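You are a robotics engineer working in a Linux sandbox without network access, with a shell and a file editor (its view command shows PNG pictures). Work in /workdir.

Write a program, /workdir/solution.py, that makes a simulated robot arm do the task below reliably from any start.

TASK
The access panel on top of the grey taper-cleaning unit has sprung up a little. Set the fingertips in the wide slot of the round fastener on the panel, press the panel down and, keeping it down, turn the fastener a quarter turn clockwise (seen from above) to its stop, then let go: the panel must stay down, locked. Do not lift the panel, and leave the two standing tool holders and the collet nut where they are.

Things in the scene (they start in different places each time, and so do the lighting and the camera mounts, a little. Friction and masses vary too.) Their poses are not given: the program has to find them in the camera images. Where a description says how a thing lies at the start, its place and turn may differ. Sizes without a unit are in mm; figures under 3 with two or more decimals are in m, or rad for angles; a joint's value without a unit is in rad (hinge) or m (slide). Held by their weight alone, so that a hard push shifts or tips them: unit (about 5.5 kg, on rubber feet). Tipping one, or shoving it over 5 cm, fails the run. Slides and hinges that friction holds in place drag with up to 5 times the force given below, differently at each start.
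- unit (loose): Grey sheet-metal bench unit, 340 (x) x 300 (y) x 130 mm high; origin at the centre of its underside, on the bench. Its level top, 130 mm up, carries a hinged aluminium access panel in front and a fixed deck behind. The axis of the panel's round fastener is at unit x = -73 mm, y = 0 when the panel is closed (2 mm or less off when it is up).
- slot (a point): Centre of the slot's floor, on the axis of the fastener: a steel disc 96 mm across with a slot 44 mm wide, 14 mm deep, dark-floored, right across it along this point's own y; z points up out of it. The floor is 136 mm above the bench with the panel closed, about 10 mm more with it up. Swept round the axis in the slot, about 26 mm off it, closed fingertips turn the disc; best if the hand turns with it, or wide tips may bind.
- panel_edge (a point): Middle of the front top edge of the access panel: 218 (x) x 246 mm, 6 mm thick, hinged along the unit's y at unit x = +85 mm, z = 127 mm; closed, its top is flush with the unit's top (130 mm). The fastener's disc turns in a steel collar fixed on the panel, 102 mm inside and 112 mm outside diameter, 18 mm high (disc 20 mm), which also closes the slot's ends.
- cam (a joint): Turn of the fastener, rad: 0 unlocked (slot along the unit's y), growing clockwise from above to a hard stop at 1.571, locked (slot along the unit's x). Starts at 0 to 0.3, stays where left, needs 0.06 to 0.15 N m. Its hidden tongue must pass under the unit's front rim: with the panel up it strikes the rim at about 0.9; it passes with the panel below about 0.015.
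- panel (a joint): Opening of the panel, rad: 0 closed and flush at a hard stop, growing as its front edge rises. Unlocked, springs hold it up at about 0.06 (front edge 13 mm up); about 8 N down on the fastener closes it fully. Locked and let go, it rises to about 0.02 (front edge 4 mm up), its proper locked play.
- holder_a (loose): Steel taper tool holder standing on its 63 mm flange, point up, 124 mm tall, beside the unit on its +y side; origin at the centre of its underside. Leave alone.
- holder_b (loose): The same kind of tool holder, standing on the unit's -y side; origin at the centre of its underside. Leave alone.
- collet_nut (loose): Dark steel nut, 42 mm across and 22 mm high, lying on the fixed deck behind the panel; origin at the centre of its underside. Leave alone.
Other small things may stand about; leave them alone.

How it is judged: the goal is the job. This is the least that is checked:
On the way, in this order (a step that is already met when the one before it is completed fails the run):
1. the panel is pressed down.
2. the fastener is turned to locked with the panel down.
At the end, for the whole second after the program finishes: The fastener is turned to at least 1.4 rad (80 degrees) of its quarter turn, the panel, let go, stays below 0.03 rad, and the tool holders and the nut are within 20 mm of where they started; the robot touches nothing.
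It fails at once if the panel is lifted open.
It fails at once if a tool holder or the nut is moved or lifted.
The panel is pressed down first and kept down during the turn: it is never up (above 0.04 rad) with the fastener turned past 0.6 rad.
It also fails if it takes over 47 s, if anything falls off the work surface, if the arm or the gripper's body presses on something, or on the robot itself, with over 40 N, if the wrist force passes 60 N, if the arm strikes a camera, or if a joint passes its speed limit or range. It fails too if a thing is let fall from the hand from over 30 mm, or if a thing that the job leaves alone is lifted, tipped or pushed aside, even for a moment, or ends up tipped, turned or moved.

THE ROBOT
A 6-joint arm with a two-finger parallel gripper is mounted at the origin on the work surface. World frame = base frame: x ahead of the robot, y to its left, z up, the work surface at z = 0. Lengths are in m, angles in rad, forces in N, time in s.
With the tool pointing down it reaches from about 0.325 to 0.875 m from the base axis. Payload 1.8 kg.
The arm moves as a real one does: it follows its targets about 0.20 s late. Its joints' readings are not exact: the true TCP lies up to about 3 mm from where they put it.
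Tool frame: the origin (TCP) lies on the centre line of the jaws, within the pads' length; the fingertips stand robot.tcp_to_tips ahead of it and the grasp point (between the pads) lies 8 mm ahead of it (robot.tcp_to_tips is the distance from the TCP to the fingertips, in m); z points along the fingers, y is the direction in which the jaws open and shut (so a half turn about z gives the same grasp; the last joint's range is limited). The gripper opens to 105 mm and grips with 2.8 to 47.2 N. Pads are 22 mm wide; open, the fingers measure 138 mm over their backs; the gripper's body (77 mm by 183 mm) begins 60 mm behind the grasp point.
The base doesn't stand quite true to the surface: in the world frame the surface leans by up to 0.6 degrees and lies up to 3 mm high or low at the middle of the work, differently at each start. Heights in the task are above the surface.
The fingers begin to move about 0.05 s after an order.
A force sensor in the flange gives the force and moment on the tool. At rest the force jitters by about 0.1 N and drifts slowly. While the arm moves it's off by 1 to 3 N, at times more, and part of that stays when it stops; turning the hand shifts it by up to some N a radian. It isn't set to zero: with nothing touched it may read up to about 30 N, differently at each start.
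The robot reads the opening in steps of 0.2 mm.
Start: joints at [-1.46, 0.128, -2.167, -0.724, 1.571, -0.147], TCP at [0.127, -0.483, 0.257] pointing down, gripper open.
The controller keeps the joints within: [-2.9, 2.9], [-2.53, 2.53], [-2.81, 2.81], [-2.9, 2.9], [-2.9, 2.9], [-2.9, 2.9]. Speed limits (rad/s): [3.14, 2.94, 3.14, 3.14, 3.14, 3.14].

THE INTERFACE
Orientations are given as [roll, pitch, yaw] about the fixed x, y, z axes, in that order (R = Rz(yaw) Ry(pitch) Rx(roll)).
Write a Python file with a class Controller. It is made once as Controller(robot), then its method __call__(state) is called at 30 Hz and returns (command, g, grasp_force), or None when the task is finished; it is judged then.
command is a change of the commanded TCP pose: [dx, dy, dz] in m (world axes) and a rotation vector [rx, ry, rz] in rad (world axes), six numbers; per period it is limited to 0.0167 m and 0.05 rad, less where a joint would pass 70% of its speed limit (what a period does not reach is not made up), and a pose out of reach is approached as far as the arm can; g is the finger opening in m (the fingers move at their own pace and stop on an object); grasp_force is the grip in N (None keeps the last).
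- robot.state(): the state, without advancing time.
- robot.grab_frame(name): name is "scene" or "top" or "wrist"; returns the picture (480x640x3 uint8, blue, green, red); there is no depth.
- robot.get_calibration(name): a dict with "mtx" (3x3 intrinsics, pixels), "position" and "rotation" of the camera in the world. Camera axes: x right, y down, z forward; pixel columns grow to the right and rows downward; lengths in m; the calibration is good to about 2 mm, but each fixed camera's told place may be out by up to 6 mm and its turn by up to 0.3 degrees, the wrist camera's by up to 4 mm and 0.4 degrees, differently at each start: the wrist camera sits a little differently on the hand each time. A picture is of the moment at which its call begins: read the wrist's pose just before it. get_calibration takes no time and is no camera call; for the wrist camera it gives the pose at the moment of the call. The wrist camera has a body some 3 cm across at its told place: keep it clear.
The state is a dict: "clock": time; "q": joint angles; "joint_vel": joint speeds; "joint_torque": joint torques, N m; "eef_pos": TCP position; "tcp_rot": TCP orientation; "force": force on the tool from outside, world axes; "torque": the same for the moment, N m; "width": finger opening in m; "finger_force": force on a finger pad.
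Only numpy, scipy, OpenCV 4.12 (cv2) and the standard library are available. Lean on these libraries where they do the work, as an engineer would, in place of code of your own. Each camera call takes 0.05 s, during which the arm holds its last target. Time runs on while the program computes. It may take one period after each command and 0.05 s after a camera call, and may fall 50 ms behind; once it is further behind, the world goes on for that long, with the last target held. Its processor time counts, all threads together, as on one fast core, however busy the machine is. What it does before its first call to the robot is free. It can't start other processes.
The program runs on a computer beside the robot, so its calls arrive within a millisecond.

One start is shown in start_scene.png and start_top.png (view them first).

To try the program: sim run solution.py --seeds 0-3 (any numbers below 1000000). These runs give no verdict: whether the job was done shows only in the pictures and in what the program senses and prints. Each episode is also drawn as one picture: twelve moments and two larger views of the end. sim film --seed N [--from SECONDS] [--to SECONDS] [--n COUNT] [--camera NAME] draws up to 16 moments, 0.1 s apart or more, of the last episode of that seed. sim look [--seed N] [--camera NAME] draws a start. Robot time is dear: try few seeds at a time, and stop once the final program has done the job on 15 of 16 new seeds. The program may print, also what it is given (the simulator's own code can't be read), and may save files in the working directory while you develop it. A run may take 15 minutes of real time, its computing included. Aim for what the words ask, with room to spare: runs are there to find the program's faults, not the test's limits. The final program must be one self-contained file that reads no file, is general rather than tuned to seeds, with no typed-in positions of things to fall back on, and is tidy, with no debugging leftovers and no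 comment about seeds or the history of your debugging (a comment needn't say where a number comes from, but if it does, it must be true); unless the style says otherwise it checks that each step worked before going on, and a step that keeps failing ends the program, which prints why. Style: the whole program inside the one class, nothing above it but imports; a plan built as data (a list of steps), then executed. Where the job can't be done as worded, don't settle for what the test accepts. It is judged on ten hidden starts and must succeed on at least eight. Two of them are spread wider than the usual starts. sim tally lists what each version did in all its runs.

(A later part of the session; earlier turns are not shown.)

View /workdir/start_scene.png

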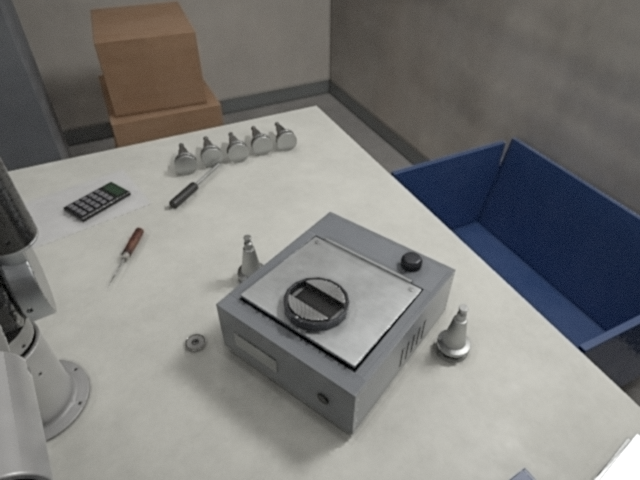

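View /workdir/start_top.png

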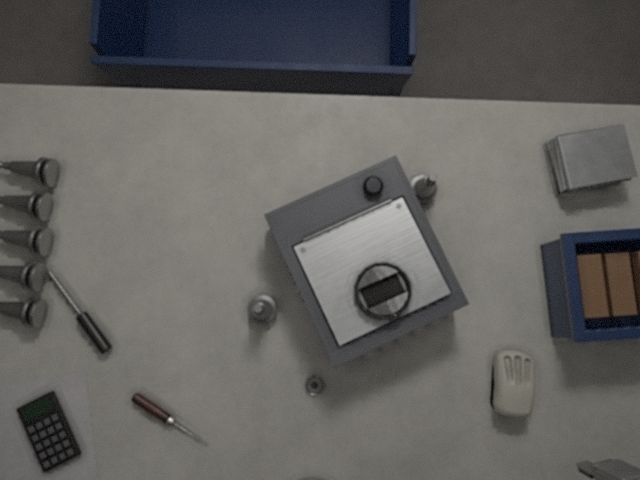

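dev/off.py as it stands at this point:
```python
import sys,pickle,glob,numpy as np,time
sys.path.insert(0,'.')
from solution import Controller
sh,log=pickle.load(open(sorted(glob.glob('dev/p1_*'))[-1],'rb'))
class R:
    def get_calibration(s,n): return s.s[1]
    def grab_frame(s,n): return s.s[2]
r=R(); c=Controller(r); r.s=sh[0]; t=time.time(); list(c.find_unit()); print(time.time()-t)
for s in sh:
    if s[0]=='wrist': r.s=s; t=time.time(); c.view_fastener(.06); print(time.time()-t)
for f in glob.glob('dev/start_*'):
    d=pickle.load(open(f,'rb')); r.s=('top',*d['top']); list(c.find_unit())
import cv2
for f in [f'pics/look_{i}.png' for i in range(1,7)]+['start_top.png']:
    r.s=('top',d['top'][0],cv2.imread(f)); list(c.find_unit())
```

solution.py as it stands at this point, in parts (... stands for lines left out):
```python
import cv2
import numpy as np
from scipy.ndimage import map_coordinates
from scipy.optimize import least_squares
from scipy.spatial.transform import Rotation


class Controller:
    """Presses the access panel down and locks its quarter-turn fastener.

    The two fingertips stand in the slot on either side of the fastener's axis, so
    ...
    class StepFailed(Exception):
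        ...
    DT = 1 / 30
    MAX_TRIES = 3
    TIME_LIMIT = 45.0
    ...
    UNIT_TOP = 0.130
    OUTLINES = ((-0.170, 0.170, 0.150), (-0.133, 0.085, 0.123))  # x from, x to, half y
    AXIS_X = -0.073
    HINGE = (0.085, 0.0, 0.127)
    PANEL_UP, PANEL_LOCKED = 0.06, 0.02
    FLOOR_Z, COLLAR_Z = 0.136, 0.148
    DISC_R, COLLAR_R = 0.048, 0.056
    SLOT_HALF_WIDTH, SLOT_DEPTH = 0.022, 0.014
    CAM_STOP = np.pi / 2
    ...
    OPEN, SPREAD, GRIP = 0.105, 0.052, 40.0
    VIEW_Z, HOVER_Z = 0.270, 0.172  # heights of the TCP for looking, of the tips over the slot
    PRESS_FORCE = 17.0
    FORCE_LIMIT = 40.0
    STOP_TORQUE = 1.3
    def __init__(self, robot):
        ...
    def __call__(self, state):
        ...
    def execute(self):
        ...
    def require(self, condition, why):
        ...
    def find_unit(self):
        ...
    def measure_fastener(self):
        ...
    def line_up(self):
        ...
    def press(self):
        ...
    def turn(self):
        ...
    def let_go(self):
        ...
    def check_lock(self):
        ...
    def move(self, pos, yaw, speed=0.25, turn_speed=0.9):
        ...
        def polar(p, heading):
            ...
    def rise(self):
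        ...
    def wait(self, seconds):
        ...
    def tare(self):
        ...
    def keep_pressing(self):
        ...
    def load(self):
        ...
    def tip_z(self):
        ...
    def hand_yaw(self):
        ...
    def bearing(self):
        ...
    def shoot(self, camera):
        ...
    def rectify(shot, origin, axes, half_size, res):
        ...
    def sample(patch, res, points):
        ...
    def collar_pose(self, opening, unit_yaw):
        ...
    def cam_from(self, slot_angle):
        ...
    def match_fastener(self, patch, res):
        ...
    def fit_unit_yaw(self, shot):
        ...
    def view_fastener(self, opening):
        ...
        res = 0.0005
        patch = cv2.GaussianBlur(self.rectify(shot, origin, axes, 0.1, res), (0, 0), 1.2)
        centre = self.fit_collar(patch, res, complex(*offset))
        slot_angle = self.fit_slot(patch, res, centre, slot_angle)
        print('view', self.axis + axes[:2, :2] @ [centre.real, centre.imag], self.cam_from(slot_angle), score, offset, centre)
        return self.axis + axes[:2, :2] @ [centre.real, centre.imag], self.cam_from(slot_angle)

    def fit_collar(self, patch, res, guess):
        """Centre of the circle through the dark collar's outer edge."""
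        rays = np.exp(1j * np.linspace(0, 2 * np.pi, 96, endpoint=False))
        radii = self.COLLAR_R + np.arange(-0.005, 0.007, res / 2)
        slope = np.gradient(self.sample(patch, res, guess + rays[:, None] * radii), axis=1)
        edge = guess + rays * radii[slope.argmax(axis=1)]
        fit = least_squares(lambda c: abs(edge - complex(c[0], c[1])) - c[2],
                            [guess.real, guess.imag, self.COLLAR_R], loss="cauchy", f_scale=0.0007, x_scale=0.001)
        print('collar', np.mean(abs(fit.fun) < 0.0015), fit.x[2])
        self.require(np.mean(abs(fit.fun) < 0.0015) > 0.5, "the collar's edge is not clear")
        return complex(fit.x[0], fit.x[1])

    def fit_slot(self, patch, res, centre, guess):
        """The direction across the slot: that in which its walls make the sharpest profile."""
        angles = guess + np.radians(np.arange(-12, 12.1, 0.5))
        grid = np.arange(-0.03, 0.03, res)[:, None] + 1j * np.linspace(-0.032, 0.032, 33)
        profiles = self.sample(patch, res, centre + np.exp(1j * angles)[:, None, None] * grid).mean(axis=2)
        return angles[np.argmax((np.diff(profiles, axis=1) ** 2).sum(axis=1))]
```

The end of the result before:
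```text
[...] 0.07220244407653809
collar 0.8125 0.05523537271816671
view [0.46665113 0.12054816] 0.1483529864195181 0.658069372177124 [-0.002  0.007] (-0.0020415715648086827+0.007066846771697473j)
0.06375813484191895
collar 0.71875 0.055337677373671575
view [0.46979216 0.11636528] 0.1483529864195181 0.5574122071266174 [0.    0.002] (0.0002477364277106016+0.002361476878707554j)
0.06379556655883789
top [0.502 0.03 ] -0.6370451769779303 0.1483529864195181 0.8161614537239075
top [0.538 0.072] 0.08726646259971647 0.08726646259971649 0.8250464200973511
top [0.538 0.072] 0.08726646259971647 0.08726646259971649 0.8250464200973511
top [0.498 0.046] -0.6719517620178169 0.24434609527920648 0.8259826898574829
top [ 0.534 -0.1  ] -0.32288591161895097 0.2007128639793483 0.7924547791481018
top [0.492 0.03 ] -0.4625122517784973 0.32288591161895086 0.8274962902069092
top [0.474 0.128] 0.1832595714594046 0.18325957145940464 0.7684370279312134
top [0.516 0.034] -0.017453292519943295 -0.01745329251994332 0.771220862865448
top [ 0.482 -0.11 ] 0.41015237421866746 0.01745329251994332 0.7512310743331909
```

```bash
cd /workdir; cat > dev/viz.py <<'E'
import sys,pickle,glob,numpy as np,cv2
sys.path.insert(0,'.')
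from solution import Controller
sh,log=pickle.load(open(sorted(glob.glob('dev/p1_*'))[-1],'rb'))
class R:
    def get_calibration(s,n): return s.s[1]
    def grab_frame(s,n): return s.s[2]
r=R(); c=Controller(r); r.s=sh[0]; list(c.find_unit())
out=[];f0=c.fit_collar
def f(patch,res,g):
    ce=f0(patch,res,g); im=cv2.cvtColor(cv2.resize(np.clip((patch-2.5)*85,0,255).astype('u1'),None,fx=1.5,fy=1.5),8)
    rays = np.exp(1j * np.linspace(0, 2 * np.pi, 96, endpoint=False))
    radii = .056 + np.arange(-0.005, 0.007, res / 2)
    slope = np.gradient(c.sample(patch, res, g + rays[:, None] * radii), axis=1)
    for e in g + rays * radii[slope.argmax(axis=1)]: cv2.circle(im,(int(e.real/res*1.5+301),int(e.imag/res*1.5+301)),2,(0,0,255),-1)
    cv2.circle(im,(int(ce.real/res*1.5+301),int(ce.imag/res*1.5+301)),168,(0,255,0),1)
    out.append(im); return ce
c.fit_collar=f
for s in sh:
    if s[0]=='wrist': r.s=s; c.view_fastener(.06)
cv2.imwrite('m.png',np.vstack([np.hstack(out[:2]),np.hstack(out[2:4])]))
E
python3 dev/viz.py >/dev/null
```

View /workdir/m.png

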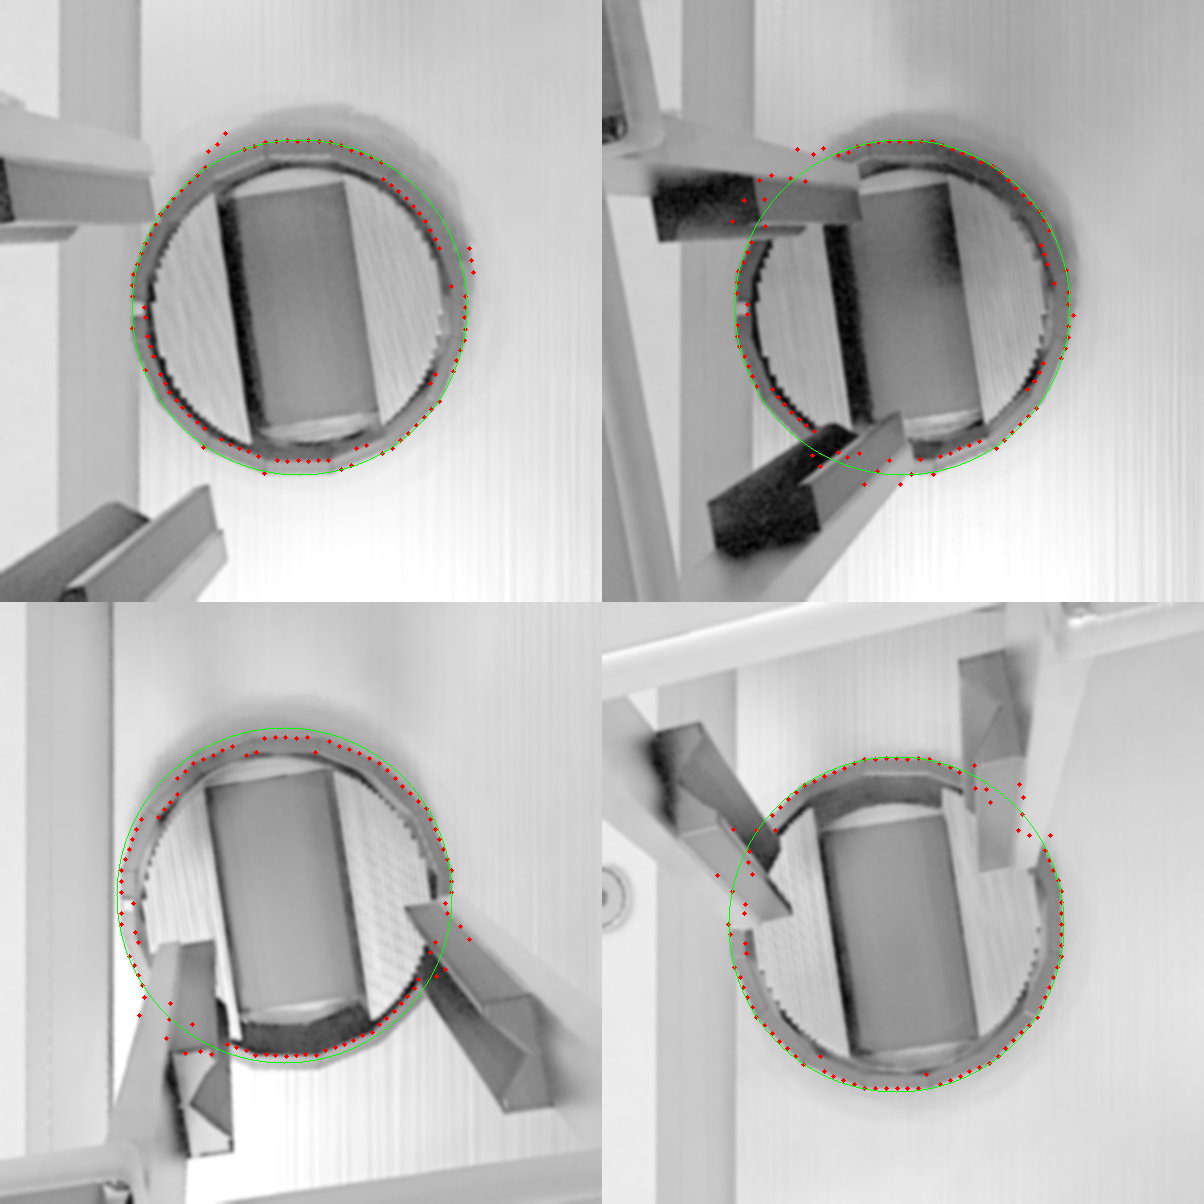

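```bash
cd /workdir; python3 - <<'E'
s=open('solution.py').read()
a=s.index('    def fit_collar'); b=s.index('    def fit_slot')
s=s[:a]+'''    def fit_collar(self, patch, res, guess):
        """Centre of the collar-sized circle round which the picture brightens most outwards."""
        rays = np.exp(1j * np.linspace(0, 2 * np.pi, 96, endpoint=False))
        steps = np.arange(-0.006, 0.0061, res)
        centres = (guess + steps + 1j * steps[:, None]).ravel()
        radii = self.COLLAR_R + np.arange(-4, 5) * res
        rings = self.sample(patch, res, centres[:, None, None] + radii[:, None] * rays)
        rise = rings[:, 2:] - rings[:, :-2]
        votes = np.tanh(rise / 0.25).mean(axis=2)
        best, ring = np.unravel_index(votes.argmax(), votes.shape)
        print('collar', votes.max(), np.mean(rise[best, ring] > 0.05), radii[ring + 1])
        self.require(np.mean(rise[best, ring] > 0.05) > 0.6, "the collar's edge is not clear")
        return centres[best]

'''+s[b:]
s=s.replace("from scipy.optimize import least_squares\n","")
open('solution.py','w').write(s)
E
python3 dev/off.py | head -18
cat > dev/plot.py <<'E'
import pickle,glob,sys,numpy as np
np.set_printoptions(precision=2,suppress=True,linewidth=200,floatmode='fixed')
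k=int(sys.argv[1]); n=int(sys.argv[2])
sh,log,_=pickle.load(open(sorted(glob.glob('dev/r_*'))[k],'rb'))
for cur,st,p,y,ld,sy,hy in log[::n]:
    if cur[:3] in('pre','tur','let','eas'): print(cur[:5],'%.2f tip %.2f cmd %.2f'%(st['clock'],st['eef_pos'][2]*1e3-19,p[2]*1e3-19),(st['eef_pos']-p)[:2]*1e3,'turn %.3f cmd %.3f'%(sy-hy,sy-y),ld,'w %.1f'%(st['width']*1e3))
E
cat solution.py dev/tail.py > dev/d.py; sim run dev/d.py --seeds 1; python3 dev/plot.py -1 3
```

```text
top [0.47  0.114] 0.19198621771937624 0.1919862177193763 0.7878074645996094
0.24006915092468262
collar 0.7365635 0.9479166666666666 0.056
view [0.46903305 0.11635884] 0.1483529864195181 0.7056024074554443 [-0.001  0.002] (-0.0004999999999999944+0.0025000000000000057j)
0.11812186241149902
collar 0.64456713 0.8125 0.0555
view [0.46952298 0.11645407] 0.1483529864195181 0.5299749374389648 [-0.001  0.001] (6.071532165918825e-18+0.0025000000000000066j)
0.0969243049621582
collar 0.6294653 0.8541666666666666 0.0555
view [0.46500529 0.11353849] 0.1483529864195181 0.47885870933532715 [-0.005  0.   ] (-0.004999999999999995+0.0005000000000000056j)
0.09605240821838379
collar 0.6909404 0.8229166666666666 0.0555
view [0.46670462 0.12049046] 0.1483529864195181 0.658069372177124 [-0.002  0.007] (-0.001999999999999995+0.007000000000000005j)
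0.09906935691833496
collar 0.70765764 0.8333333333333334 0.0555
view [0.46952298 0.11645407] 0.1483529864195181 0.5574122071266174 [0.    0.002] (5.204170427930421e-18+0.0025000000000000057j)
0.0971517562866211
top [0.502 0.03 ] -0.6370451769779303 0.1483529864195181 0.8161614537239075
seed 1: ran (39.91 s, 0.23 s of it while the program computed)
  peaks (forces smoothed over 0.04 s; joint_speed as a share of its limit): {'wrist_N': 41.8, 'joint_speed': 0.43}
  printed:
    top [0.538 0.072] 0.08726646259971647 0.08726646259971649 0.8246563673019409
    collar 0.50347465 0.875 0.0565
    view [0.54277985 0.06890481] 0.11344640137963191 0.7603356838226318 [ 0.005 -0.002] (0.004500000000000005-0.003499999999999996j)
    collar 0.5352034 0.9166666666666666 0.0565
    view [0.53670844 0.06385644] 0.11344640137963191 0.7816033959388733 [-0.002 -0.009] (-0.001999999999999995-0.007999999999999995j)
    closed 0.13580558217838495
    turned 1.1444968596917011
    collar 0.419474 0.6666666666666666 0.056
    view [0.5447677  0.06631822] 1.143190660056286 0.6677111387252808 [0.002 0.004] (0.005000000000000008-0.0004999999999999987j)
    'check the lock' failed: the fastener is only at 1.14 rad
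    closed 0.13606039950873192
    turned 1.8753494367640933
    collar 0.4939684 0.8854166666666666 0.0565
    view [0.53617101 0.06707184] 1.6318828506146978 0.7162898778915405 [-0.003  0.002] (-0.0034999999999999953+0.0010000000000000044j)
    Panel locked, fastener at 1.63 rad.
seed 1 drawn, picture: /workdir/pics/film_4_1.png
1 run
press 10.87 tip 172.91 cmd 171.50 [ 0.11 -0.82] turn 0.114 cmd 0.113 [-0.27  0.12 -0.30  0.00 -0.01 -0.00] w 52.0
press 10.97 tip 172.92 cmd 170.00 [ 0.14 -0.81] turn 0.114 cmd 0.113 [-0.06  0.17  0.05  0.01  0.01 -0.01] w 52.0
press 11.07 tip 173.02 cmd 168.50 [ 0.53 -0.82] turn 0.114 cmd 0.113 [-0.12  0.18  0.13  0.00  0.01 -0.01] w 52.0
press 11.17 tip 171.37 cmd 167.00 [ 0.15 -0.81] turn 0.114 cmd 0.113 [ 0.16 -0.42  0.05 -0.01 -0.00 -0.01] w 52.0
press 11.27 tip 169.55 cmd 165.50 [-0.08 -0.82] turn 0.114 cmd 0.113 [-0.30 -0.19 -0.34 -0.00  0.00 -0.02] w 52.0
press 11.37 tip 168.07 cmd 164.00 [-0.01 -0.80] turn 0.114 cmd 0.113 [-0.00 -0.06  0.11 -0.01  0.00 -0.00] w 52.0
press 11.47 tip 166.66 cmd 162.50 [ 0.03 -0.83] turn 0.114 cmd 0.113 [ 0.25 -0.21 -0.08  0.00  0.01 -0.02] w 52.0
press 11.57 tip 165.28 cmd 161.00 [ 0.08 -0.83] turn 0.114 cmd 0.113 [-0.27 -0.24 -0.46  0.01 -0.01 -0.02] w 52.0
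press 11.67 tip 163.80 cmd 159.50 [ 0.09 -0.81] turn 0.114 cmd 0.113 [-0.37 -0.60 -0.40  0.02 -0.00 -0.01] w 52.0
press 11.77 tip 162.30 cmd 158.00 [ 0.07 -0.83] turn 0.114 cmd 0.113 [-0.17 -0.10  0.01 -0.01  0.01 -0.01] w 52.0
press 11.87 tip 160.84 cmd 156.50 [ 0.10 -0.82] turn 0.114 cmd 0.113 [-0.54 -0.24 -0.06 -0.01 -0.00 -0.01] w 52.0
press 11.97 tip 159.33 cmd 155.00 [ 0.10 -0.82] turn 0.114 cmd 0.113 [-0.05 -0.56  0.06 -0.01  0.01  0.00] w 52.0
press 12.07 tip 157.81 cmd 153.50 [ 0.09 -0.83] turn 0.114 cmd 0.113 [-0.14 -0.77  0.06  0.01 -0.01 -0.01] w 52.0
press 12.17 tip 156.33 cmd 152.00 [ 0.10 -0.83] turn 0.114 cmd 0.113 [-0.42 -0.22 -0.15 -0.00  0.00 -0.02] w 52.0
press 12.27 tip 154.81 cmd 151.32 [ 0.09 -0.82] turn 0.114 cmd 0.113 [-0.31  0.02 -0.20 -0.00 -0.00 -0.03] w 52.0
press 12.37 tip 153.41 cmd 150.65 [ 0.05 -0.82] turn 0.114 cmd 0.113 [-0.54 -0.13 -0.07  0.01 -0.01 -0.02] w 52.0
press 12.47 tip 152.46 cmd 149.98 [ 0.07 -0.82] turn 0.114 cmd 0.113 [-0.36 -0.05  0.58 -0.00 -0.01 -0.02] w 52.0
press 12.57 tip 151.77 cmd 149.32 [ 0.09 -0.83] turn 0.114 cmd 0.113 [-0.33 -0.07  0.56  0.00 -0.01 -0.01] w 52.0
press 12.67 tip 151.19 cmd 148.67 [ 0.13 -0.82] turn 0.114 cmd 0.113 [-0.58  0.17  0.60 -0.00 -0.00 -0.00] w 52.0
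press 12.77 tip 150.48 cmd 148.02 [ 0.10 -0.83] turn 0.114 cmd 0.113 [-0.87 -0.12  0.71  0.01 -0.00 -0.02] w 52.0
press 12.87 tip 149.81 cmd 147.35 [ 0.11 -0.83] turn 0.114 cmd 0.113 [-0.53  0.07  0.25 -0.00 -0.00 -0.02] w 52.0
press 12.97 tip 149.13 cmd 146.68 [ 0.11 -0.82] turn 0.114 cmd 0.113 [-0.38  0.18  0.28 -0.00 -0.02  0.00] w 52.0
press 13.07 tip 148.47 cmd 146.02 [ 0.10 -0.82] turn 0.114 cmd 0.113 [-0.26 -0.20  0.44  0.00  0.00 -0.00] w 52.0
press 13.17 tip 147.79 cmd 145.36 [ 0.09 -0.82] turn 0.114 cmd 0.113 [-0.57  0.37  0.53  0.00  0.00 -0.01] w 52.0
press 13.27 tip 147.11 cmd 144.70 [ 0.09 -0.83] turn 0.114 cmd 0.113 [-0.25  0.41  0.14 -0.01 -0.02 -0.01] w 52.0
press 13.37 tip 146.47 cmd 144.04 [ 0.10 -0.82] turn 0.114 cmd 0.113 [-0.00  0.06  0.82 -0.01 -0.00 -0.00] w 52.0
press 13.47 tip 145.82 cmd 143.40 [ 0.10 -0.84] turn 0.114 cmd 0.113 [-0.64 -0.08  1.27 -0.02  0.11 -0.02] w 52.0
press 13.57 tip 145.17 cmd 142.78 [ 0.08 -0.83] turn 0.114 cmd 0.113 [-1.11 -0.09  1.53 -0.06  0.19 -0.04] w 52.0
press 13.67 tip 144.57 cmd 142.17 [ 0.10 -0.83] turn 0.114 cmd 0.113 [-1.25 -0.02  1.93 -0.08  0.27 -0.06] w 52.0
press 13.77 tip 143.94 cmd 141.56 [ 0.10 -0.83] turn 0.114 cmd 0.113 [-1.73  0.16  1.91 -0.10  0.34 -0.08] w 52.0
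press 13.87 tip 143.30 cmd 140.97 [ 0.08 -0.85] turn 0.114 cmd 0.113 [-2.00  0.39  2.27 -0.11  0.44 -0.09] w 52.0
press 13.97 tip 142.68 cmd 140.39 [ 0.05 -0.84] turn 0.114 cmd 0.113 [-3.24 -0.09  2.48 -0.13  0.52 -0.12] w 52.0
press 14.07 tip 142.11 cmd 139.84 [ 0.10 -0.86] turn 0.114 cmd 0.113 [-3.46 -0.22  3.60 -0.15  0.62 -0.13] w 52.0
press 14.17 tip 141.54 cmd 139.30 [ 0.08 -0.88] turn 0.114 cmd 0.113 [-3.36  0.45  3.93 -0.04  0.67 -0.12] w 52.0
press 14.27 tip 140.97 cmd 138.78 [ 0.09 -0.90] turn 0.114 cmd 0.113 [-3.92  0.42  4.08 -0.07  0.76 -0.13] w 52.0
press 14.37 tip 140.41 cmd 138.28 [ 0.06 -0.90] turn 0.114 cmd 0.113 [-4.72  0.42  4.35 -0.09  0.84 -0.13] w 52.0
press 14.47 tip 139.89 cmd 137.78 [ 0.06 -0.90] turn 0.114 cmd 0.113 [-5.22  0.53  4.60 -0.08  0.92 -0.12] w 52.0
press 14.57 tip 139.38 cmd 137.30 [ 0.07 -0.90] turn 0.114 cmd 0.113 [-5.74  0.06  5.34 -0.07  0.99 -0.10] w 52.0
press 14.67 tip 138.88 cmd 136.83 [ 0.05 -0.89] turn 0.114 cmd 0.113 [-5.26  0.15  5.58 -0.09  1.01 -0.08] w 52.0
press 14.77 tip 138.39 cmd 136.39 [ 0.02 -0.90] turn 0.114 cmd 0.113 [-5.87  0.19  6.11 -0.09  1.15 -0.07] w 52.0
press 14.87 tip 137.92 cmd 135.96 [ 0.01 -0.90] turn 0.114 cmd 0.113 [-6.70  0.04  6.18 -0.08  1.21 -0.05] w 52.0
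press 14.97 tip 137.46 cmd 135.54 [-0.02 -0.91] turn 0.114 cmd 0.113 [-6.97 -0.03  6.70 -0.08  1.29 -0.02] w 52.0
press 15.07 tip 137.04 cmd 135.15 [-0.04 -0.90] turn 0.114 cmd 0.113 [-7.28 -0.14  7.28 -0.08  1.36 -0.01] w 52.0
press 15.17 tip 136.63 cmd 134.77 [-0.05 -0.91] turn 0.114 cmd 0.113 [-7.92 -0.47  7.53 -0.08  1.43 -0.00] w 52.0
press 15.27 tip 136.22 cmd 134.40 [-0.09 -0.90] turn 0.114 cmd 0.113 [-8.29 -0.28  7.87 -0.07  1.51  0.01] w 52.0
press 15.37 tip 135.89 cmd 134.10 [-0.08 -0.90] turn 0.114 cmd 0.113 [-11.25  -0.97  12.13  -0.08   2.16   0.00] w 52.0
press 15.47 tip 135.86 cmd 134.01 [-0.02 -0.89] turn 0.114 cmd 0.113 [-14.33  -0.92  15.72  -0.09   2.79   0.02] w 52.0
press 15.57 tip 135.83 cmd 134.02 [ 0.01 -0.89] turn 0.114 cmd 0.113 [-16.58  -0.86  17.80  -0.11   3.19   0.02] w 52.0
press 15.67 tip 135.80 cmd 134.08 [ 0.01 -0.89] turn 0.114 cmd 0.113 [-17.64  -1.02  18.98  -0.07   3.37   0.03] w 52.0
turn  15.77 tip 135.78 cmd 134.17 [ 0.00 -0.90] turn 0.114 cmd 0.119 [-17.30  -0.78  19.20  -0.10   3.40   0.03] w 52.0
turn  15.87 tip 135.80 cmd 134.25 [-0.00 -0.89] turn 0.114 cmd 0.134 [-17.58  -1.27  19.03  -0.09   3.38   0.13] w 52.0
turn  15.97 tip 135.79 cmd 134.34 [-0.00 -0.90] turn 0.120 cmd 0.158 [-17.93  -0.69  19.34  -0.12   3.42   0.17] w 52.0
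turn  16.07 tip 135.81 cmd 134.37 [ 0.05 -0.89] turn 0.134 cmd 0.191 [-15.74  -0.97  17.82  -0.10   2.97   0.16] w 52.0
turn  16.17 tip 135.82 cmd 134.37 [ 0.06 -0.89] turn 0.156 cmd 0.233 [-12.83  -0.66  16.86  -0.13   2.50   0.16] w 52.0
turn  16.27 tip 135.87 cmd 134.27 [ 0.14 -0.92] turn 0.186 cmd 0.284 [-7.83 -0.57 13.50 -0.19  1.46  0.16] w 52.0
turn  16.37 tip 136.05 cmd 134.02 [ 0.40 -0.98] turn 0.225 cmd 0.343 [ 0.44 -2.80  6.76 -0.46 -0.09  0.16] w 52.0
turn  16.47 tip 136.43 cmd 133.61 [ 0.75 -1.12] turn 0.273 cmd 0.403 [ 2.19 -2.57  6.15 -0.48 -0.39  0.15] w 52.0
turn  16.57 tip 136.49 cmd 133.18 [ 0.96 -1.23] turn 0.328 cmd 0.463 [ 2.61 -3.48  6.31 -0.63 -0.53  0.15] w 52.0
turn  16.67 tip 135.97 cmd 132.80 [ 1.03 -1.28] turn 0.386 cmd 0.523 [ 1.22 -4.15  9.47 -0.71 -0.18  0.15] w 52.0
turn  16.77 tip 135.94 cmd 132.55 [ 1.32 -1.47] turn 0.445 cmd 0.583 [ 1.19 -5.51 11.00 -0.95 -0.08  0.14] w 52.0
turn  16.87 tip 135.92 cmd 132.33 [ 1.55 -1.64] turn 0.504 cmd 0.643 [ 1.75 -6.32 11.99 -1.14 -0.06  0.16] w 52.0
turn  16.97 tip 135.89 cmd 132.19 [ 1.73 -1.81] turn 0.564 cmd 0.703 [ 0.66 -8.28 14.39 -1.38  0.07  0.16] w 52.0
turn  17.07 tip 135.91 cmd 132.12 [ 1.88 -1.98] turn 0.624 cmd 0.763 [-0.54 -9.07 15.14 -1.60  0.33  0.13] w 52.0
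turn  17.17 tip 135.90 cmd 132.11 [ 1.94 -2.13] turn 0.684 cmd 0.823 [ -1.41 -10.22  17.21  -1.79   0.61   0.15] w 52.0
turn  17.27 tip 135.87 cmd 132.14 [ 1.94 -2.28] turn 0.744 cmd 0.883 [ -2.67 -11.88  18.23  -1.98   0.90   0.14] w 52.0
turn  17.37 tip 135.90 cmd 132.20 [ 1.95 -2.40] turn 0.804 cmd 0.943 [ -3.37 -13.08  18.89  -2.12   1.14   0.16] w 52.2
turn  17.47 tip 135.87 cmd 132.35 [ 1.92 -2.54] turn 0.864 cmd 1.003 [ -5.48 -13.63  21.17  -2.27   1.57   0.15] w 52.2
turn  17.57 tip 135.90 cmd 132.54 [ 1.92 -2.68] turn 0.924 cmd 1.063 [ -7.78 -14.94  22.67  -2.46   1.97   0.14] w 52.2
turn  17.67 tip 135.89 cmd 132.81 [ 1.91 -2.78] turn 0.984 cmd 1.123 [ -9.66 -16.43  23.99  -2.65   2.37   0.15] w 52.2
turn  17.77 tip 135.86 cmd 133.15 [ 1.85 -2.93] turn 1.044 cmd 1.183 [-13.15 -17.32  26.35  -2.79   3.04   0.14] w 52.2
turn  17.87 tip 135.86 cmd 133.58 [ 1.85 -3.05] turn 1.104 cmd 1.243 [-14.32 -18.34  28.19  -2.94   3.53   0.16] w 52.2
turn  17.97 tip 135.81 cmd 133.92 [ 1.77 -3.17] turn 1.164 cmd 1.144 [-18.81 -19.31  30.57  -3.08   4.38   0.15] w 52.2
turn  18.07 tip 135.80 cmd 133.92 [ 1.74 -3.23] turn 1.201 cmd 1.144 [-21.42 -19.94  32.41  -3.18   4.88   0.15] w 52.2
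turn  18.17 tip 135.82 cmd 133.92 [ 1.75 -3.24] turn 1.210 cmd 1.144 [-22.03 -20.59  32.80  -3.18   5.01   0.14] w 52.4
turn  18.27 tip 135.81 cmd 133.92 [ 1.73 -3.23] turn 1.212 cmd 1.144 [-22.02 -20.67  32.64  -3.18   5.02   0.15] w 52.4
turn  18.37 tip 135.78 cmd 133.92 [ 1.71 -3.24] turn 1.213 cmd 1.144 [-21.93 -20.68  33.26  -3.19   5.04   0.14] w 52.4
turn  18.47 tip 135.79 cmd 133.92 [ 1.73 -3.24] turn 1.213 cmd 1.144 [-22.26 -20.83  33.24  -3.18   5.05   0.14] w 52.4
let g 18.57 tip 135.83 cmd 134.32 [ 1.75 -3.24] turn 1.213 cmd 1.144 [-22.39 -20.48  33.26  -3.19   5.05   0.13] w 52.4
let g 18.67 tip 135.79 cmd 134.92 [ 1.73 -3.25] turn 1.213 cmd 1.144 [-22.31 -20.82  32.60  -3.20   5.05   0.13] w 52.4
let g 18.77 tip 135.72 cmd 135.52 [ 1.66 -3.22] turn 1.213 cmd 1.144 [-20.09 -19.28  34.88  -3.05   4.75   0.14] w 52.4
let g 18.87 tip 135.68 cmd 136.12 [ 1.61 -3.20] turn 1.213 cmd 1.144 [-18.89 -19.44  36.24  -2.96   4.56   0.14] w 52.2
let g 18.97 tip 135.78 cmd 136.72 [ 1.47 -3.13] turn 1.213 cmd 1.144 [-14.63 -17.59  31.27  -2.52   3.55   0.12] w 52.2
let g 19.07 tip 135.92 cmd 137.32 [ 1.23 -3.02] turn 1.213 cmd 1.144 [ -8.36 -14.88  24.13  -1.84   2.11   0.13] w 52.2
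let g 19.17 tip 136.01 cmd 137.92 [ 1.03 -2.95] turn 1.213 cmd 1.144 [ -3.84 -12.97  19.31  -1.37   1.05   0.12] w 52.0
let g 19.27 tip 136.10 cmd 138.52 [ 0.80 -2.74] turn 1.213 cmd 1.144 [ -0.13 -11.94  14.95  -1.05   0.19   0.15] w 52.0
let g 19.37 tip 136.21 cmd 139.12 [ 0.54 -2.48] turn 1.213 cmd 1.144 [  3.36 -10.51  10.58  -0.72  -0.59   0.14] w 52.0
let g 19.47 tip 136.28 cmd 139.72 [ 0.22 -2.24] turn 1.213 cmd 1.144 [ 5.61 -9.13  7.31 -0.39 -1.14  0.13] w 52.0
let g 19.57 tip 136.26 cmd 140.32 [-0.24 -2.14] turn 1.213 cmd 1.144 [ 4.33 -8.42  6.18 -0.27 -0.90  0.11] w 52.0
let g 19.67 tip 136.37 cmd 140.92 [-0.65 -2.09] turn 1.214 cmd 1.144 [ 3.50 -8.10  5.37 -0.24 -0.83  0.08] w 52.0
let g 19.77 tip 136.73 cmd 141.52 [-0.90 -2.06] turn 1.214 cmd 1.144 [ 3.24 -7.85  4.71 -0.15 -0.79  0.06] w 52.0
let g 19.87 tip 137.10 cmd 142.12 [-1.15 -2.07] turn 1.214 cmd 1.144 [ 3.40 -7.49  4.75 -0.13 -0.76  0.05] w 52.0
let g 19.97 tip 137.48 cmd 142.72 [-1.39 -2.04] turn 1.214 cmd 1.144 [ 3.40 -7.03  4.61 -0.09 -0.77  0.03] w 52.0
let g 20.07 tip 137.71 cmd 143.32 [-1.90 -1.96] turn 1.214 cmd 1.144 [ 2.28 -8.43  4.79 -0.25 -0.69  0.07] w 52.0
let g 20.17 tip 138.93 cmd 143.92 [-1.94 -1.84] turn 1.214 cmd 1.144 [ 0.09 -9.31  3.39 -0.51 -0.24  0.09] w 52.0
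let g 20.27 tip 140.37 cmd 144.52 [-2.17 -1.20] turn 1.214 cmd 1.144 [-1.56 -6.85 -0.86  0.00 -0.02 -0.04] w 52.0
let g 20.37 tip 142.05 cmd 145.12 [-1.73 -1.22] turn 1.215 cmd 1.144 [-1.61 -7.35 -0.60  0.02 -0.02 -0.03] w 52.0
let g 20.47 tip 143.82 cmd 145.72 [-0.89 -1.23] turn 1.215 cmd 1.144 [-1.56 -7.37 -0.71 -0.00 -0.02 -0.02] w 52.0
let g 20.57 tip 145.07 cmd 146.32 [-0.44 -1.24] turn 1.215 cmd 1.144 [-1.59 -7.50 -0.48 -0.01 -0.01 -0.04] w 52.0
let g 20.67 tip 146.03 cmd 146.92 [-0.21 -1.21] turn 1.215 cmd 1.144 [-1.50 -7.82 -0.65 -0.06 -0.03 -0.03] w 52.0
let g 20.77 tip 146.79 cmd 147.52 [-0.16 -0.52] turn 1.214 cmd 1.144 [-1.70 -7.55  0.06  0.00 -0.01 -0.04] w 52.0
let g 20.87 tip 147.51 cmd 148.12 [-0.11 -0.15] turn 1.213 cmd 1.144 [-1.71 -7.78 -0.35 -0.01 -0.02 -0.04] w 52.0
let g 20.97 tip 148.17 cmd 148.72 [-0.06 -0.15] turn 1.213 cmd 1.144 [-1.47 -7.26 -0.38 -0.01 -0.02 -0.03] w 52.0
let g 21.07 tip 148.83 cmd 149.32 [-0.02 -0.14] turn 1.213 cmd 1.144 [-1.79 -7.18 -0.22 -0.01 -0.00 -0.04] w 52.0
let g 21.17 tip 149.41 cmd 149.92 [-0.03 -0.13] turn 1.213 cmd 1.144 [-1.64 -7.27 -0.36 -0.01 -0.02 -0.02] w 52.0
let g 21.27 tip 150.03 cmd 150.52 [-0.00 -0.15] turn 1.213 cmd 1.144 [-1.14 -7.48 -0.70 -0.01 -0.02 -0.03] w 52.0
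let g 21.37 tip 150.64 cmd 151.12 [-0.00 -0.15] turn 1.213 cmd 1.144 [-1.25 -7.19 -0.51 -0.01 -0.02 -0.05] w 52.0
let g 21.47 tip 151.26 cmd 151.72 [ 0.02 -0.15] turn 1.213 cmd 1.144 [-1.79 -7.31 -0.58 -0.01 -0.03 -0.04] w 52.0
let g 21.57 tip 151.85 cmd 153.18 [ 0.01 -0.12] turn 1.213 cmd 1.144 [-1.84 -7.47 -0.37 -0.02 -0.02 -0.03] w 52.0
let g 21.67 tip 152.48 cmd 159.25 [-0.03 -0.12] turn 1.213 cmd 1.144 [-1.95 -7.28 -0.11 -0.01 -0.03 -0.02] w 52.0
let g 21.77 tip 153.92 cmd 169.30 [-0.32 -0.15] turn 1.213 cmd 1.144 [-1.59 -7.12 -0.49 -0.01 -0.01 -0.03] w 52.0
let g 21.87 tip 158.75 cmd 182.11 [-0.46 -0.14] turn 1.213 cmd 1.144 [-2.05 -7.68 -0.38 -0.01 -0.02 -0.02] w 52.0
let g 21.97 tip 167.92 cmd 196.51 [-0.23 -0.14] turn 1.213 cmd 1.144 [-2.04 -7.15 -1.24  0.01 -0.02 -0.04] w 52.0
let g 22.07 tip 180.06 cmd 211.31 [ 0.06 -0.15] turn 1.213 cmd 1.144 [-0.56 -7.03 -0.48 -0.00 -0.02 -0.03] w 52.0
let g 22.17 tip 193.82 cmd 225.31 [ 0.23 -0.14] turn 1.213 cmd 1.144 [-1.27 -6.68 -0.53 -0.00 -0.03 -0.03] w 52.0
let g 22.27 tip 208.34 cmd 237.33 [ 0.36 -0.15] turn 1.213 cmd 1.144 [-0.74 -7.11 -0.59 -0.01 -0.00 -0.04] w 52.0
let g 22.37 tip 222.43 cmd 246.19 [ 0.42 -0.14] turn 1.213 cmd 1.144 [-2.02 -6.89 -0.17 -0.01 -0.03 -0.01] w 52.0
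let g 22.47 tip 234.99 cmd 250.68 [ 0.45 -0.13] turn 1.213 cmd 1.144 [-1.70 -7.20  0.34 -0.00 -0.02 -0.03] w 52.0
press 25.92 tip 172.93 cmd 171.50 [-0.04  0.05] turn 1.211 cmd 1.143 [ 0.05 -0.09 -0.14  0.01  0.00 -0.00] w 52.0
press 26.02 tip 172.93 cmd 170.00 [0.00 0.07] turn 1.211 cmd 1.143 [-0.22  0.09 -0.34  0.01  0.00 -0.01] w 52.0
press 26.12 tip 172.78 cmd 168.50 [ 0.40 -0.37] turn 1.212 cmd 1.143 [-0.12 -0.34 -0.13  0.00  0.01  0.00] w 52.0
press 26.22 tip 171.30 cmd 167.00 [ 0.13 -0.85] turn 1.213 cmd 1.143 [-0.01  0.03 -0.16  0.00  0.00 -0.01] w 52.0
press 26.32 tip 169.58 cmd 165.50 [-0.08 -0.89] turn 1.213 cmd 1.143 [ 0.25 -0.17  0.02 -0.00  0.01 -0.01] w 52.0
press 26.42 tip 168.13 cmd 164.00 [ 0.00 -0.91] turn 1.213 cmd 1.143 [-0.50 -0.42 -0.17  0.01  0.01 -0.00] w 52.0
press 26.52 tip 166.69 cmd 162.50 [ 0.02 -0.90] turn 1.213 cmd 1.143 [ 0.05 -0.13 -0.03  0.01 -0.00  0.00] w 52.0
press 26.62 tip 165.26 cmd 161.00 [ 0.06 -0.91] turn 1.213 cmd 1.143 [ 0.02 -0.20 -0.23  0.01  0.01 -0.01] w 52.0
press 26.72 tip 163.80 cmd 159.50 [ 0.08 -0.91] turn 1.213 cmd 1.143 [-0.32 -0.05 -0.09 -0.00  0.01  0.01] w 52.0
press 26.82 tip 162.31 cmd 158.00 [ 0.07 -0.91] turn 1.213 cmd 1.143 [-0.21 -0.65  0.17 -0.00  0.01 -0.00] w 52.0
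press 26.92 tip 160.81 cmd 156.50 [ 0.07 -0.92] turn 1.213 cmd 1.143 [-0.34 -0.21  0.24  0.01 -0.01  0.00] w 52.0
press 27.02 tip 159.34 cmd 155.00 [ 0.09 -0.91] turn 1.213 cmd 1.143 [-0.32 -0.00  0.07  0.01 -0.00 -0.01] w 52.0
press 27.12 tip 157.81 cmd 153.50 [ 0.08 -0.92] turn 1.213 cmd 1.143 [-0.10 -0.22  0.31  0.01  0.01 -0.00] w 52.0
press 27.22 tip 156.33 cmd 152.00 [ 0.08 -0.91] turn 1.213 cmd 1.143 [-0.02 -0.66 -0.07 -0.01 -0.01 -0.00] w 52.0
press 27.32 tip 154.83 cmd 151.32 [ 0.09 -0.90] turn 1.213 cmd 1.143 [-0.13 -0.39  0.06 -0.01  0.00 -0.01] w 52.0
press 27.42 tip 153.43 cmd 150.64 [ 0.05 -0.91] turn 1.213 cmd 1.143 [-0.20 -0.23 -0.24  0.00 -0.01 -0.01] w 52.0
press 27.52 tip 152.46 cmd 149.96 [ 0.04 -0.89] turn 1.213 cmd 1.143 [-0.33 -0.44  0.02 -0.00  0.01 -0.02] w 52.0
press 27.62 tip 151.80 cmd 149.28 [ 0.09 -0.91] turn 1.213 cmd 1.143 [-0.08 -0.22  0.12 -0.00  0.01  0.00] w 52.0
press 27.72 tip 151.17 cmd 148.60 [ 0.12 -0.90] turn 1.213 cmd 1.143 [-0.34 -0.06 -0.07 -0.01  0.01 -0.01] w 52.0
press 27.82 tip 150.47 cmd 147.92 [ 0.11 -0.89] turn 1.213 cmd 1.143 [-0.32 -0.14  0.35 -0.00 -0.01 -0.01] w 52.0
press 27.92 tip 149.75 cmd 147.25 [ 0.09 -0.90] turn 1.213 cmd 1.143 [-0.57 -0.05 -0.07 -0.00  0.01  0.00] w 52.0
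press 28.02 tip 149.06 cmd 146.57 [ 0.10 -0.90] turn 1.213 cmd 1.143 [-0.41 -0.03  0.27 -0.01 -0.00 -0.02] w 52.0
press 28.12 tip 148.35 cmd 145.90 [ 0.08 -0.91] turn 1.213 cmd 1.143 [-0.07 -0.11  0.34  0.00 -0.00 -0.02] w 52.0
press 28.22 tip 147.68 cmd 145.22 [ 0.08 -0.90] turn 1.213 cmd 1.143 [-0.11  0.37 -0.08  0.01 -0.01  0.00] w 52.0
press 28.32 tip 147.00 cmd 144.54 [ 0.08 -0.92] turn 1.213 cmd 1.143 [ 0.30 -0.42  0.12 -0.01  0.01 -0.00] w 52.0
press 28.42 tip 146.31 cmd 143.86 [ 0.07 -0.89] turn 1.213 cmd 1.143 [ 0.03 -0.37 -0.01  0.01 -0.00 -0.01] w 52.0
press 28.52 tip 145.64 cmd 143.19 [ 0.08 -0.92] turn 1.213 cmd 1.143 [ 0.06 -0.73  0.33  0.02  0.01 -0.01] w 52.0
press 28.62 tip 144.98 cmd 142.50 [ 0.09 -0.90] turn 1.213 cmd 1.143 [-0.08 -0.16  0.00 -0.00 -0.01 -0.00] w 52.0
press 28.72 tip 144.28 cmd 141.82 [ 0.07 -0.91] turn 1.213 cmd 1.143 [-0.19 -0.44  0.14  0.00 -0.00  0.00] w 52.0
press 28.82 tip 143.60 cmd 141.14 [ 0.08 -0.90] turn 1.213 cmd 1.143 [-0.16 -0.28 -0.09 -0.01 -0.01 -0.00] w 52.0
press 28.92 tip 142.91 cmd 140.45 [ 0.08 -0.90] turn 1.213 cmd 1.143 [-0.11 -0.32 -0.27  0.01  0.01 -0.01] w 52.0
press 29.02 tip 142.23 cmd 139.76 [ 0.07 -0.92] turn 1.213 cmd 1.143 [ 0.10 -0.16 -0.15 -0.00 -0.01  0.01] w 52.0
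press 29.12 tip 141.57 cmd 139.08 [ 0.09 -0.90] turn 1.213 cmd 1.143 [ 0.11  0.21 -0.20 -0.01  0.00  0.01] w 52.0
press 29.22 tip 140.86 cmd 138.39 [ 0.07 -0.77] turn 1.213 cmd 1.143 [-0.16 -0.03 -0.02  0.00  0.00 -0.02] w 52.0
press 29.32 tip 140.18 cmd 137.72 [ 0.09 -0.77] turn 1.213 cmd 1.143 [-0.34 -0.15  0.93  0.01  0.10 -0.01] w 52.0
press 29.42 tip 139.71 cmd 137.21 [ 0.15 -0.79] turn 1.213 cmd 1.143 [-3.61 -0.04  4.63 -0.09  0.80 -0.04] w 52.0
press 29.52 tip 139.13 cmd 136.73 [ 0.12 -0.78] turn 1.213 cmd 1.143 [-3.77 -0.26  5.16 -0.11  0.89 -0.06] w 52.0
press 29.62 tip 138.49 cmd 136.26 [ 0.09 -0.78] turn 1.213 cmd 1.143 [-4.17 -0.51  5.34 -0.12  0.96 -0.05] w 52.0
press 29.72 tip 137.93 cmd 135.80 [ 0.07 -0.76] turn 1.213 cmd 1.143 [-4.30 -0.41  5.84 -0.15  1.02 -0.05] w 52.0
press 29.82 tip 137.43 cmd 135.36 [ 0.03 -0.78] turn 1.213 cmd 1.143 [-4.92 -0.56  5.60 -0.16  1.09 -0.08] w 52.0
press 29.92 tip 136.99 cmd 134.92 [ 0.03 -0.79] turn 1.213 cmd 1.143 [-4.89 -0.87  6.49 -0.17  1.14 -0.08] w 52.0
press 30.02 tip 136.54 cmd 134.48 [ 0.01 -0.78] turn 1.213 cmd 1.143 [-5.56 -0.66  5.94 -0.19  1.20 -0.09] w 52.0
press 30.12 tip 136.20 cmd 134.16 [ 0.03 -0.79] turn 1.213 cmd 1.143 [-8.92 -0.58 11.44 -0.26  2.03 -0.16] w 52.0
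press 30.22 tip 136.13 cmd 134.05 [ 0.12 -0.83] turn 1.213 cmd 1.143 [-11.69  -1.28  15.27  -0.49   2.68  -0.15] w 52.2
press 30.32 tip 136.08 cmd 134.04 [ 0.18 -0.85] turn 1.213 cmd 1.143 [-13.60  -2.06  17.89  -0.69   3.11  -0.17] w 52.2
press 30.42 tip 136.07 cmd 134.11 [ 0.23 -0.87] turn 1.213 cmd 1.143 [-14.26  -2.34  18.78  -0.79   3.35  -0.16] w 52.2
turn  30.52 tip 136.05 cmd 134.18 [ 0.22 -0.87] turn 1.213 cmd 1.146 [-14.30  -2.64  18.82  -0.79   3.36  -0.15] w 52.2
turn  30.62 tip 136.07 cmd 134.28 [ 0.23 -0.87] turn 1.213 cmd 1.158 [-14.34  -2.56  19.25  -0.80   3.36  -0.17] w 52.2
turn  30.72 tip 136.06 cmd 134.37 [ 0.22 -0.89] turn 1.214 cmd 1.179 [-13.70  -2.57  18.97  -0.86   3.28  -0.14] w 52.2
turn  30.82 tip 136.13 cmd 134.38 [ 0.32 -1.07] turn 1.224 cmd 1.209 [-9.34 -7.82 16.36 -1.72  2.32  0.12] w 52.2
turn  30.92 tip 136.12 cmd 134.34 [ 0.31 -1.17] turn 1.242 cmd 1.248 [-8.26 -8.17 15.93 -1.71  2.15  0.15] w 52.2
turn  31.02 tip 136.12 cmd 134.31 [ 0.31 -1.17] turn 1.270 cmd 1.296 [-9.79 -8.45 16.39 -1.76  2.34  0.16] w 52.2
turn  31.12 tip 136.10 cmd 134.30 [ 0.29 -1.17] turn 1.306 cmd 1.353 [-11.25  -8.52  17.24  -1.78   2.65   0.18] w 52.2
turn  31.22 tip 136.11 cmd 134.35 [ 0.28 -1.17] turn 1.351 cmd 1.413 [-13.14  -8.70  18.95  -1.80   3.00   0.16] w 52.2
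turn  31.32 tip 136.09 cmd 134.45 [ 0.24 -1.18] turn 1.404 cmd 1.473 [-15.56  -8.83  20.01  -1.78   3.48   0.17] w 52.2
turn  31.42 tip 136.06 cmd 134.62 [ 0.20 -1.17] turn 1.461 cmd 1.533 [-17.66  -9.15  21.92  -1.72   3.96   0.18] w 52.2
turn  31.52 tip 136.04 cmd 134.85 [ 0.19 -1.14] turn 1.520 cmd 1.583 [-20.74  -8.78  23.16  -1.59   4.49   0.18] w 52.2
turn  31.62 tip 136.03 cmd 135.11 [ 0.14 -1.11] turn 1.577 cmd 1.618 [-23.39  -7.96  23.87  -1.43   4.97   0.18] w 52.2
turn  31.72 tip 135.98 cmd 135.42 [ 0.08 -1.07] turn 1.626 cmd 1.638 [-25.84  -7.89  25.13  -1.23   5.38   0.16] w 52.2
turn  31.82 tip 136.04 cmd 135.73 [ 0.17 -1.13] turn 1.663 cmd 1.653 [-21.71  -9.52  23.02  -1.55   4.53   0.29] w 52.2
turn  31.92 tip 136.18 cmd 135.82 [ 0.36 -1.60] turn 1.689 cmd 1.668 [-11.49 -13.59  17.83  -2.35   2.38   0.48] w 52.2
turn  32.02 tip 136.22 cmd 135.80 [ 0.43 -1.81] turn 1.708 cmd 1.683 [ -7.53 -14.83  15.85  -2.65   1.45   0.56] w 52.0
turn  32.12 tip 136.26 cmd 135.71 [ 0.47 -1.90] turn 1.725 cmd 1.698 [ -5.30 -15.88  14.23  -2.73   0.97   0.55] w 52.0
turn  32.22 tip 136.27 cmd 135.61 [ 0.50 -1.91] turn 1.741 cmd 1.713 [ -5.04 -16.70  14.49  -2.74   0.78   0.53] w 52.0
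turn  32.32 tip 136.27 cmd 135.51 [ 0.50 -1.90] turn 1.756 cmd 1.728 [ -5.07 -16.76  14.58  -2.78   0.76   0.56] w 52.0
turn  32.42 tip 136.28 cmd 135.41 [ 0.50 -1.90] turn 1.771 cmd 1.743 [ -4.89 -16.51  14.62  -2.79   0.76   0.54] w 52.0
turn  32.52 tip 136.29 cmd 135.31 [ 0.51 -1.90] turn 1.786 cmd 1.758 [ -5.25 -16.86  14.56  -2.80   0.78   0.55] w 52.0
turn  32.62 tip 136.26 cmd 135.18 [ 0.51 -1.72] turn 1.801 cmd 1.773 [ -3.21 -11.45  13.11  -1.77   0.33   0.75] w 52.0
turn  32.72 tip 136.32 cmd 134.98 [ 0.57 -1.43] turn 1.815 cmd 1.788 [ 0.39 -5.63 11.87 -0.73 -0.37  0.89] w 52.0
turn  32.82 tip 136.37 cmd 134.73 [ 0.62 -1.00] turn 1.830 cmd 1.803 [ 3.00 -2.38 10.35 -0.17 -0.85  0.91] w 52.0
turn  32.92 tip 136.37 cmd 134.45 [ 0.63 -0.59] turn 1.845 cmd 1.818 [ 4.53 -0.21  9.63  0.41 -1.22  0.98] w 52.0
turn  33.02 tip 136.47 cmd 134.08 [ 0.75 -0.14] turn 1.860 cmd 1.833 [ 4.97  3.02  6.62  1.02 -1.45  0.93] w 52.2
turn  33.12 tip 136.49 cmd 133.61 [0.77 0.03] turn 1.872 cmd 1.848 [ 4.70  4.09  4.38  1.21 -1.51  1.70] w 52.2
turn  33.22 tip 136.53 cmd 133.44 [0.83 0.06] turn 1.883 cmd 1.875 [ 3.45  4.06  5.00  1.22 -1.18  2.87] w 52.2
turn  33.32 tip 136.34 cmd 133.44 [0.96 0.08] turn 1.897 cmd 1.875 [-4.23  3.26 14.09  1.08  0.45  4.71] w 52.4
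turn  33.42 tip 136.33 cmd 133.44 [1.00 0.23] turn 1.909 cmd 1.875 [-5.54  4.96 14.47  1.40  0.64  4.84] w 52.4
turn  33.52 tip 136.33 cmd 133.44 [1.02 0.26] turn 1.920 cmd 1.875 [-5.13  4.74 13.73  1.39  0.53  3.84] w 52.4
turn  33.62 tip 136.36 cmd 133.44 [1.04 0.26] turn 1.921 cmd 1.875 [-5.33  4.41 13.87  1.33  0.54  4.17] w 52.4
turn  33.72 tip 136.34 cmd 133.44 [1.03 0.24] turn 1.922 cmd 1.875 [-4.95  4.31 13.77  1.30  0.54  4.27] w 52.4
let g 33.82 tip 136.37 cmd 134.04 [1.05 0.25] turn 1.922 cmd 1.875 [-5.21  4.48 13.72  1.31  0.54  4.28] w 52.4
let g 33.92 tip 136.34 cmd 134.64 [1.02 0.26] turn 1.922 cmd 1.875 [-5.45  4.45 13.84  1.28  0.55  4.31] w 52.4
let g 34.02 tip 136.38 cmd 135.24 [1.04 0.27] turn 1.923 cmd 1.875 [-5.61  4.55 13.42  1.30  0.55  4.32] w 52.4
let g 34.12 tip 136.36 cmd 135.84 [1.03 0.25] turn 1.923 cmd 1.875 [-5.66  4.62 13.81  1.29  0.54  4.34] w 52.4
let g 34.22 tip 136.36 cmd 136.44 [1.03 0.26] turn 1.923 cmd 1.875 [-5.50  4.12 13.58  1.30  0.54  4.33] w 52.4
let g 34.32 tip 136.34 cmd 137.04 [1.02 0.26] turn 1.923 cmd 1.875 [-5.18  4.32 13.66  1.29  0.54  4.32] w 52.4
let g 34.42 tip 136.36 cmd 137.64 [1.04 0.27] turn 1.923 cmd 1.875 [-5.51  4.39 13.73  1.29  0.54  4.32] w 52.4
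let g 34.52 tip 136.32 cmd 138.24 [1.01 0.27] turn 1.923 cmd 1.875 [-4.48  4.47 14.62  1.28  0.38  4.33] w 52.4
let g 34.62 tip 136.37 cmd 138.84 [0.95 0.23] turn 1.923 cmd 1.875 [ 0.25  4.83 12.54  1.28 -0.67  4.33] w 52.4
let g 34.72 tip 136.42 cmd 139.44 [0.58 0.24] turn 1.925 cmd 1.875 [ 1.58  4.77  8.18  1.29 -1.06  3.77] w 52.4
let g 34.82 tip 136.65 cmd 140.04 [0.33 0.25] turn 1.926 cmd 1.875 [ 5.29  4.34  4.90  1.29 -1.75  3.57] w 52.2
let g 34.92 tip 136.94 cmd 140.64 [0.08 0.23] turn 1.927 cmd 1.875 [ 5.77  4.05  4.54  1.26 -1.77  3.36] w 52.2
let g 35.02 tip 137.26 cmd 141.24 [-0.16  0.22] turn 1.927 cmd 1.875 [ 7.13  3.79  3.61  1.26 -1.88  3.20] w 52.2
let g 35.12 tip 137.53 cmd 141.84 [-0.46  0.21] turn 1.928 cmd 1.875 [ 7.48  3.33  2.79  1.23 -1.94  3.02] w 52.2
let g 35.22 tip 137.84 cmd 142.44 [-0.72  0.20] turn 1.929 cmd 1.875 [ 7.86  3.29  2.02  1.22 -1.92  2.86] w 52.2
let g 35.32 tip 138.14 cmd 143.04 [-0.99  0.19] turn 1.929 cmd 1.875 [ 8.56  3.12  1.09  1.21 -1.96  2.71] w 52.2
let g 35.42 tip 138.41 cmd 143.64 [-1.29  0.21] turn 1.930 cmd 1.875 [ 8.52  2.99  0.73  1.19 -1.94  2.57] w 52.2
let g 35.52 tip 138.74 cmd 144.24 [-1.46  0.21] turn 1.930 cmd 1.875 [ 7.52  2.34 -0.30  1.21 -1.66  2.50] w 52.2
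let g 35.62 tip 139.22 cmd 144.84 [-1.46  0.20] turn 1.930 cmd 1.875 [ 8.80  2.73 -1.36  1.25 -1.74  2.43] w 52.2
let g 35.72 tip 139.64 cmd 145.44 [-1.49  0.21] turn 1.930 cmd 1.875 [ 9.42  2.69 -2.30  1.32 -1.71  2.42] w 52.2
let g 35.82 tip 139.76 cmd 146.04 [-1.92  0.20] turn 1.931 cmd 1.875 [ 8.53  1.96 -4.21  1.20 -1.74  2.21] w 52.2
let g 35.92 tip 139.80 cmd 146.64 [-2.38  0.17] turn 1.932 cmd 1.875 [ 8.18  1.63 -6.37  1.01 -1.89  2.09] w 52.2
let g 36.02 tip 139.86 cmd 147.24 [-2.77  0.15] turn 1.932 cmd 1.875 [ 8.21  1.33 -8.56  0.84 -2.06  1.99] w 52.2
let g 36.12 tip 139.88 cmd 147.84 [-3.23  0.15] turn 1.933 cmd 1.875 [  7.25   1.00 -10.62   0.69  -2.17   1.87] w 52.2
let g 36.22 tip 139.97 cmd 148.44 [-3.62  0.12] turn 1.933 cmd 1.875 [  7.34   0.87 -13.15   0.57  -2.32   1.75] w 52.2
let g 36.32 tip 140.02 cmd 149.04 [-4.06  0.11] turn 1.934 cmd 1.875 [  7.16   0.55 -15.10   0.49  -2.41   1.65] w 52.2
let g 36.42 tip 140.11 cmd 149.64 [-4.46  0.12] turn 1.934 cmd 1.875 [  7.17   0.25 -16.88   0.39  -2.47   1.51] w 52.2
let g 36.52 tip 140.23 cmd 150.24 [-4.86  0.09] turn 1.935 cmd 1.875 [  7.12   0.22 -18.68   0.35  -2.48   1.39] w 52.2
let g 36.62 tip 140.36 cmd 150.84 [-5.27  0.10] turn 1.935 cmd 1.875 [  6.56  -0.03 -19.13   0.37  -2.36   1.27] w 52.0
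let g 36.72 tip 140.56 cmd 151.44 [-5.62  0.11] turn 1.936 cmd 1.875 [  6.89  -0.39 -20.39   0.35  -2.34   1.15] w 52.0
let g 36.82 tip 140.73 cmd 154.23 [-6.00  0.12] turn 1.936 cmd 1.875 [  7.13  -0.37 -20.74   0.35  -2.28   1.05] w 52.0
let g 36.92 tip 141.16 cmd 161.80 [-6.38  0.12] turn 1.936 cmd 1.875 [  5.61  -1.03 -20.88   0.38  -2.04   0.95] w 52.0
let g 37.02 tip 142.82 cmd 172.95 [-7.15  0.11] turn 1.937 cmd 1.875 [  2.79  -1.29 -20.21   0.31  -1.36   0.82] w 52.0
let g 37.12 tip 147.94 cmd 186.49 [-8.04  0.10] turn 1.939 cmd 1.875 [ -4.84  -1.67 -16.58   0.14  -0.05   0.58] w 52.0
let g 37.22 tip 162.87 cmd 201.22 [-3.81 -0.00] turn 1.942 cmd 1.875 [-4.02 -3.10 -0.26 -0.03 -0.04  0.01] w 52.0
let g 37.32 tip 178.12 cmd 215.96 [-2.02 -0.02] turn 1.942 cmd 1.875 [-4.93 -1.84 -0.36 -0.01 -0.02  0.02] w 52.0
let g 37.42 tip 192.14 cmd 229.50 [-1.86 -0.01] turn 1.942 cmd 1.875 [-4.22 -1.78  0.14 -0.01  0.00  0.00] w 52.0
let g 37.52 tip 206.39 cmd 240.65 [-1.57 -0.02] turn 1.942 cmd 1.875 [-4.38 -2.52  0.01 -0.02 -0.01  0.01] w 52.0
let g 37.62 tip 220.03 cmd 248.21 [-1.31 -0.03] turn 1.942 cmd 1.875 [-4.06 -1.80 -0.07 -0.00 -0.02  0.01] w 52.0
let g 37.72 tip 231.76 cmd 251.00 [-1.11 -0.04] turn 1.942 cmd 1.875 [-4.23 -1.88 -0.50 -0.01  0.00 -0.00] w 52.0
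```

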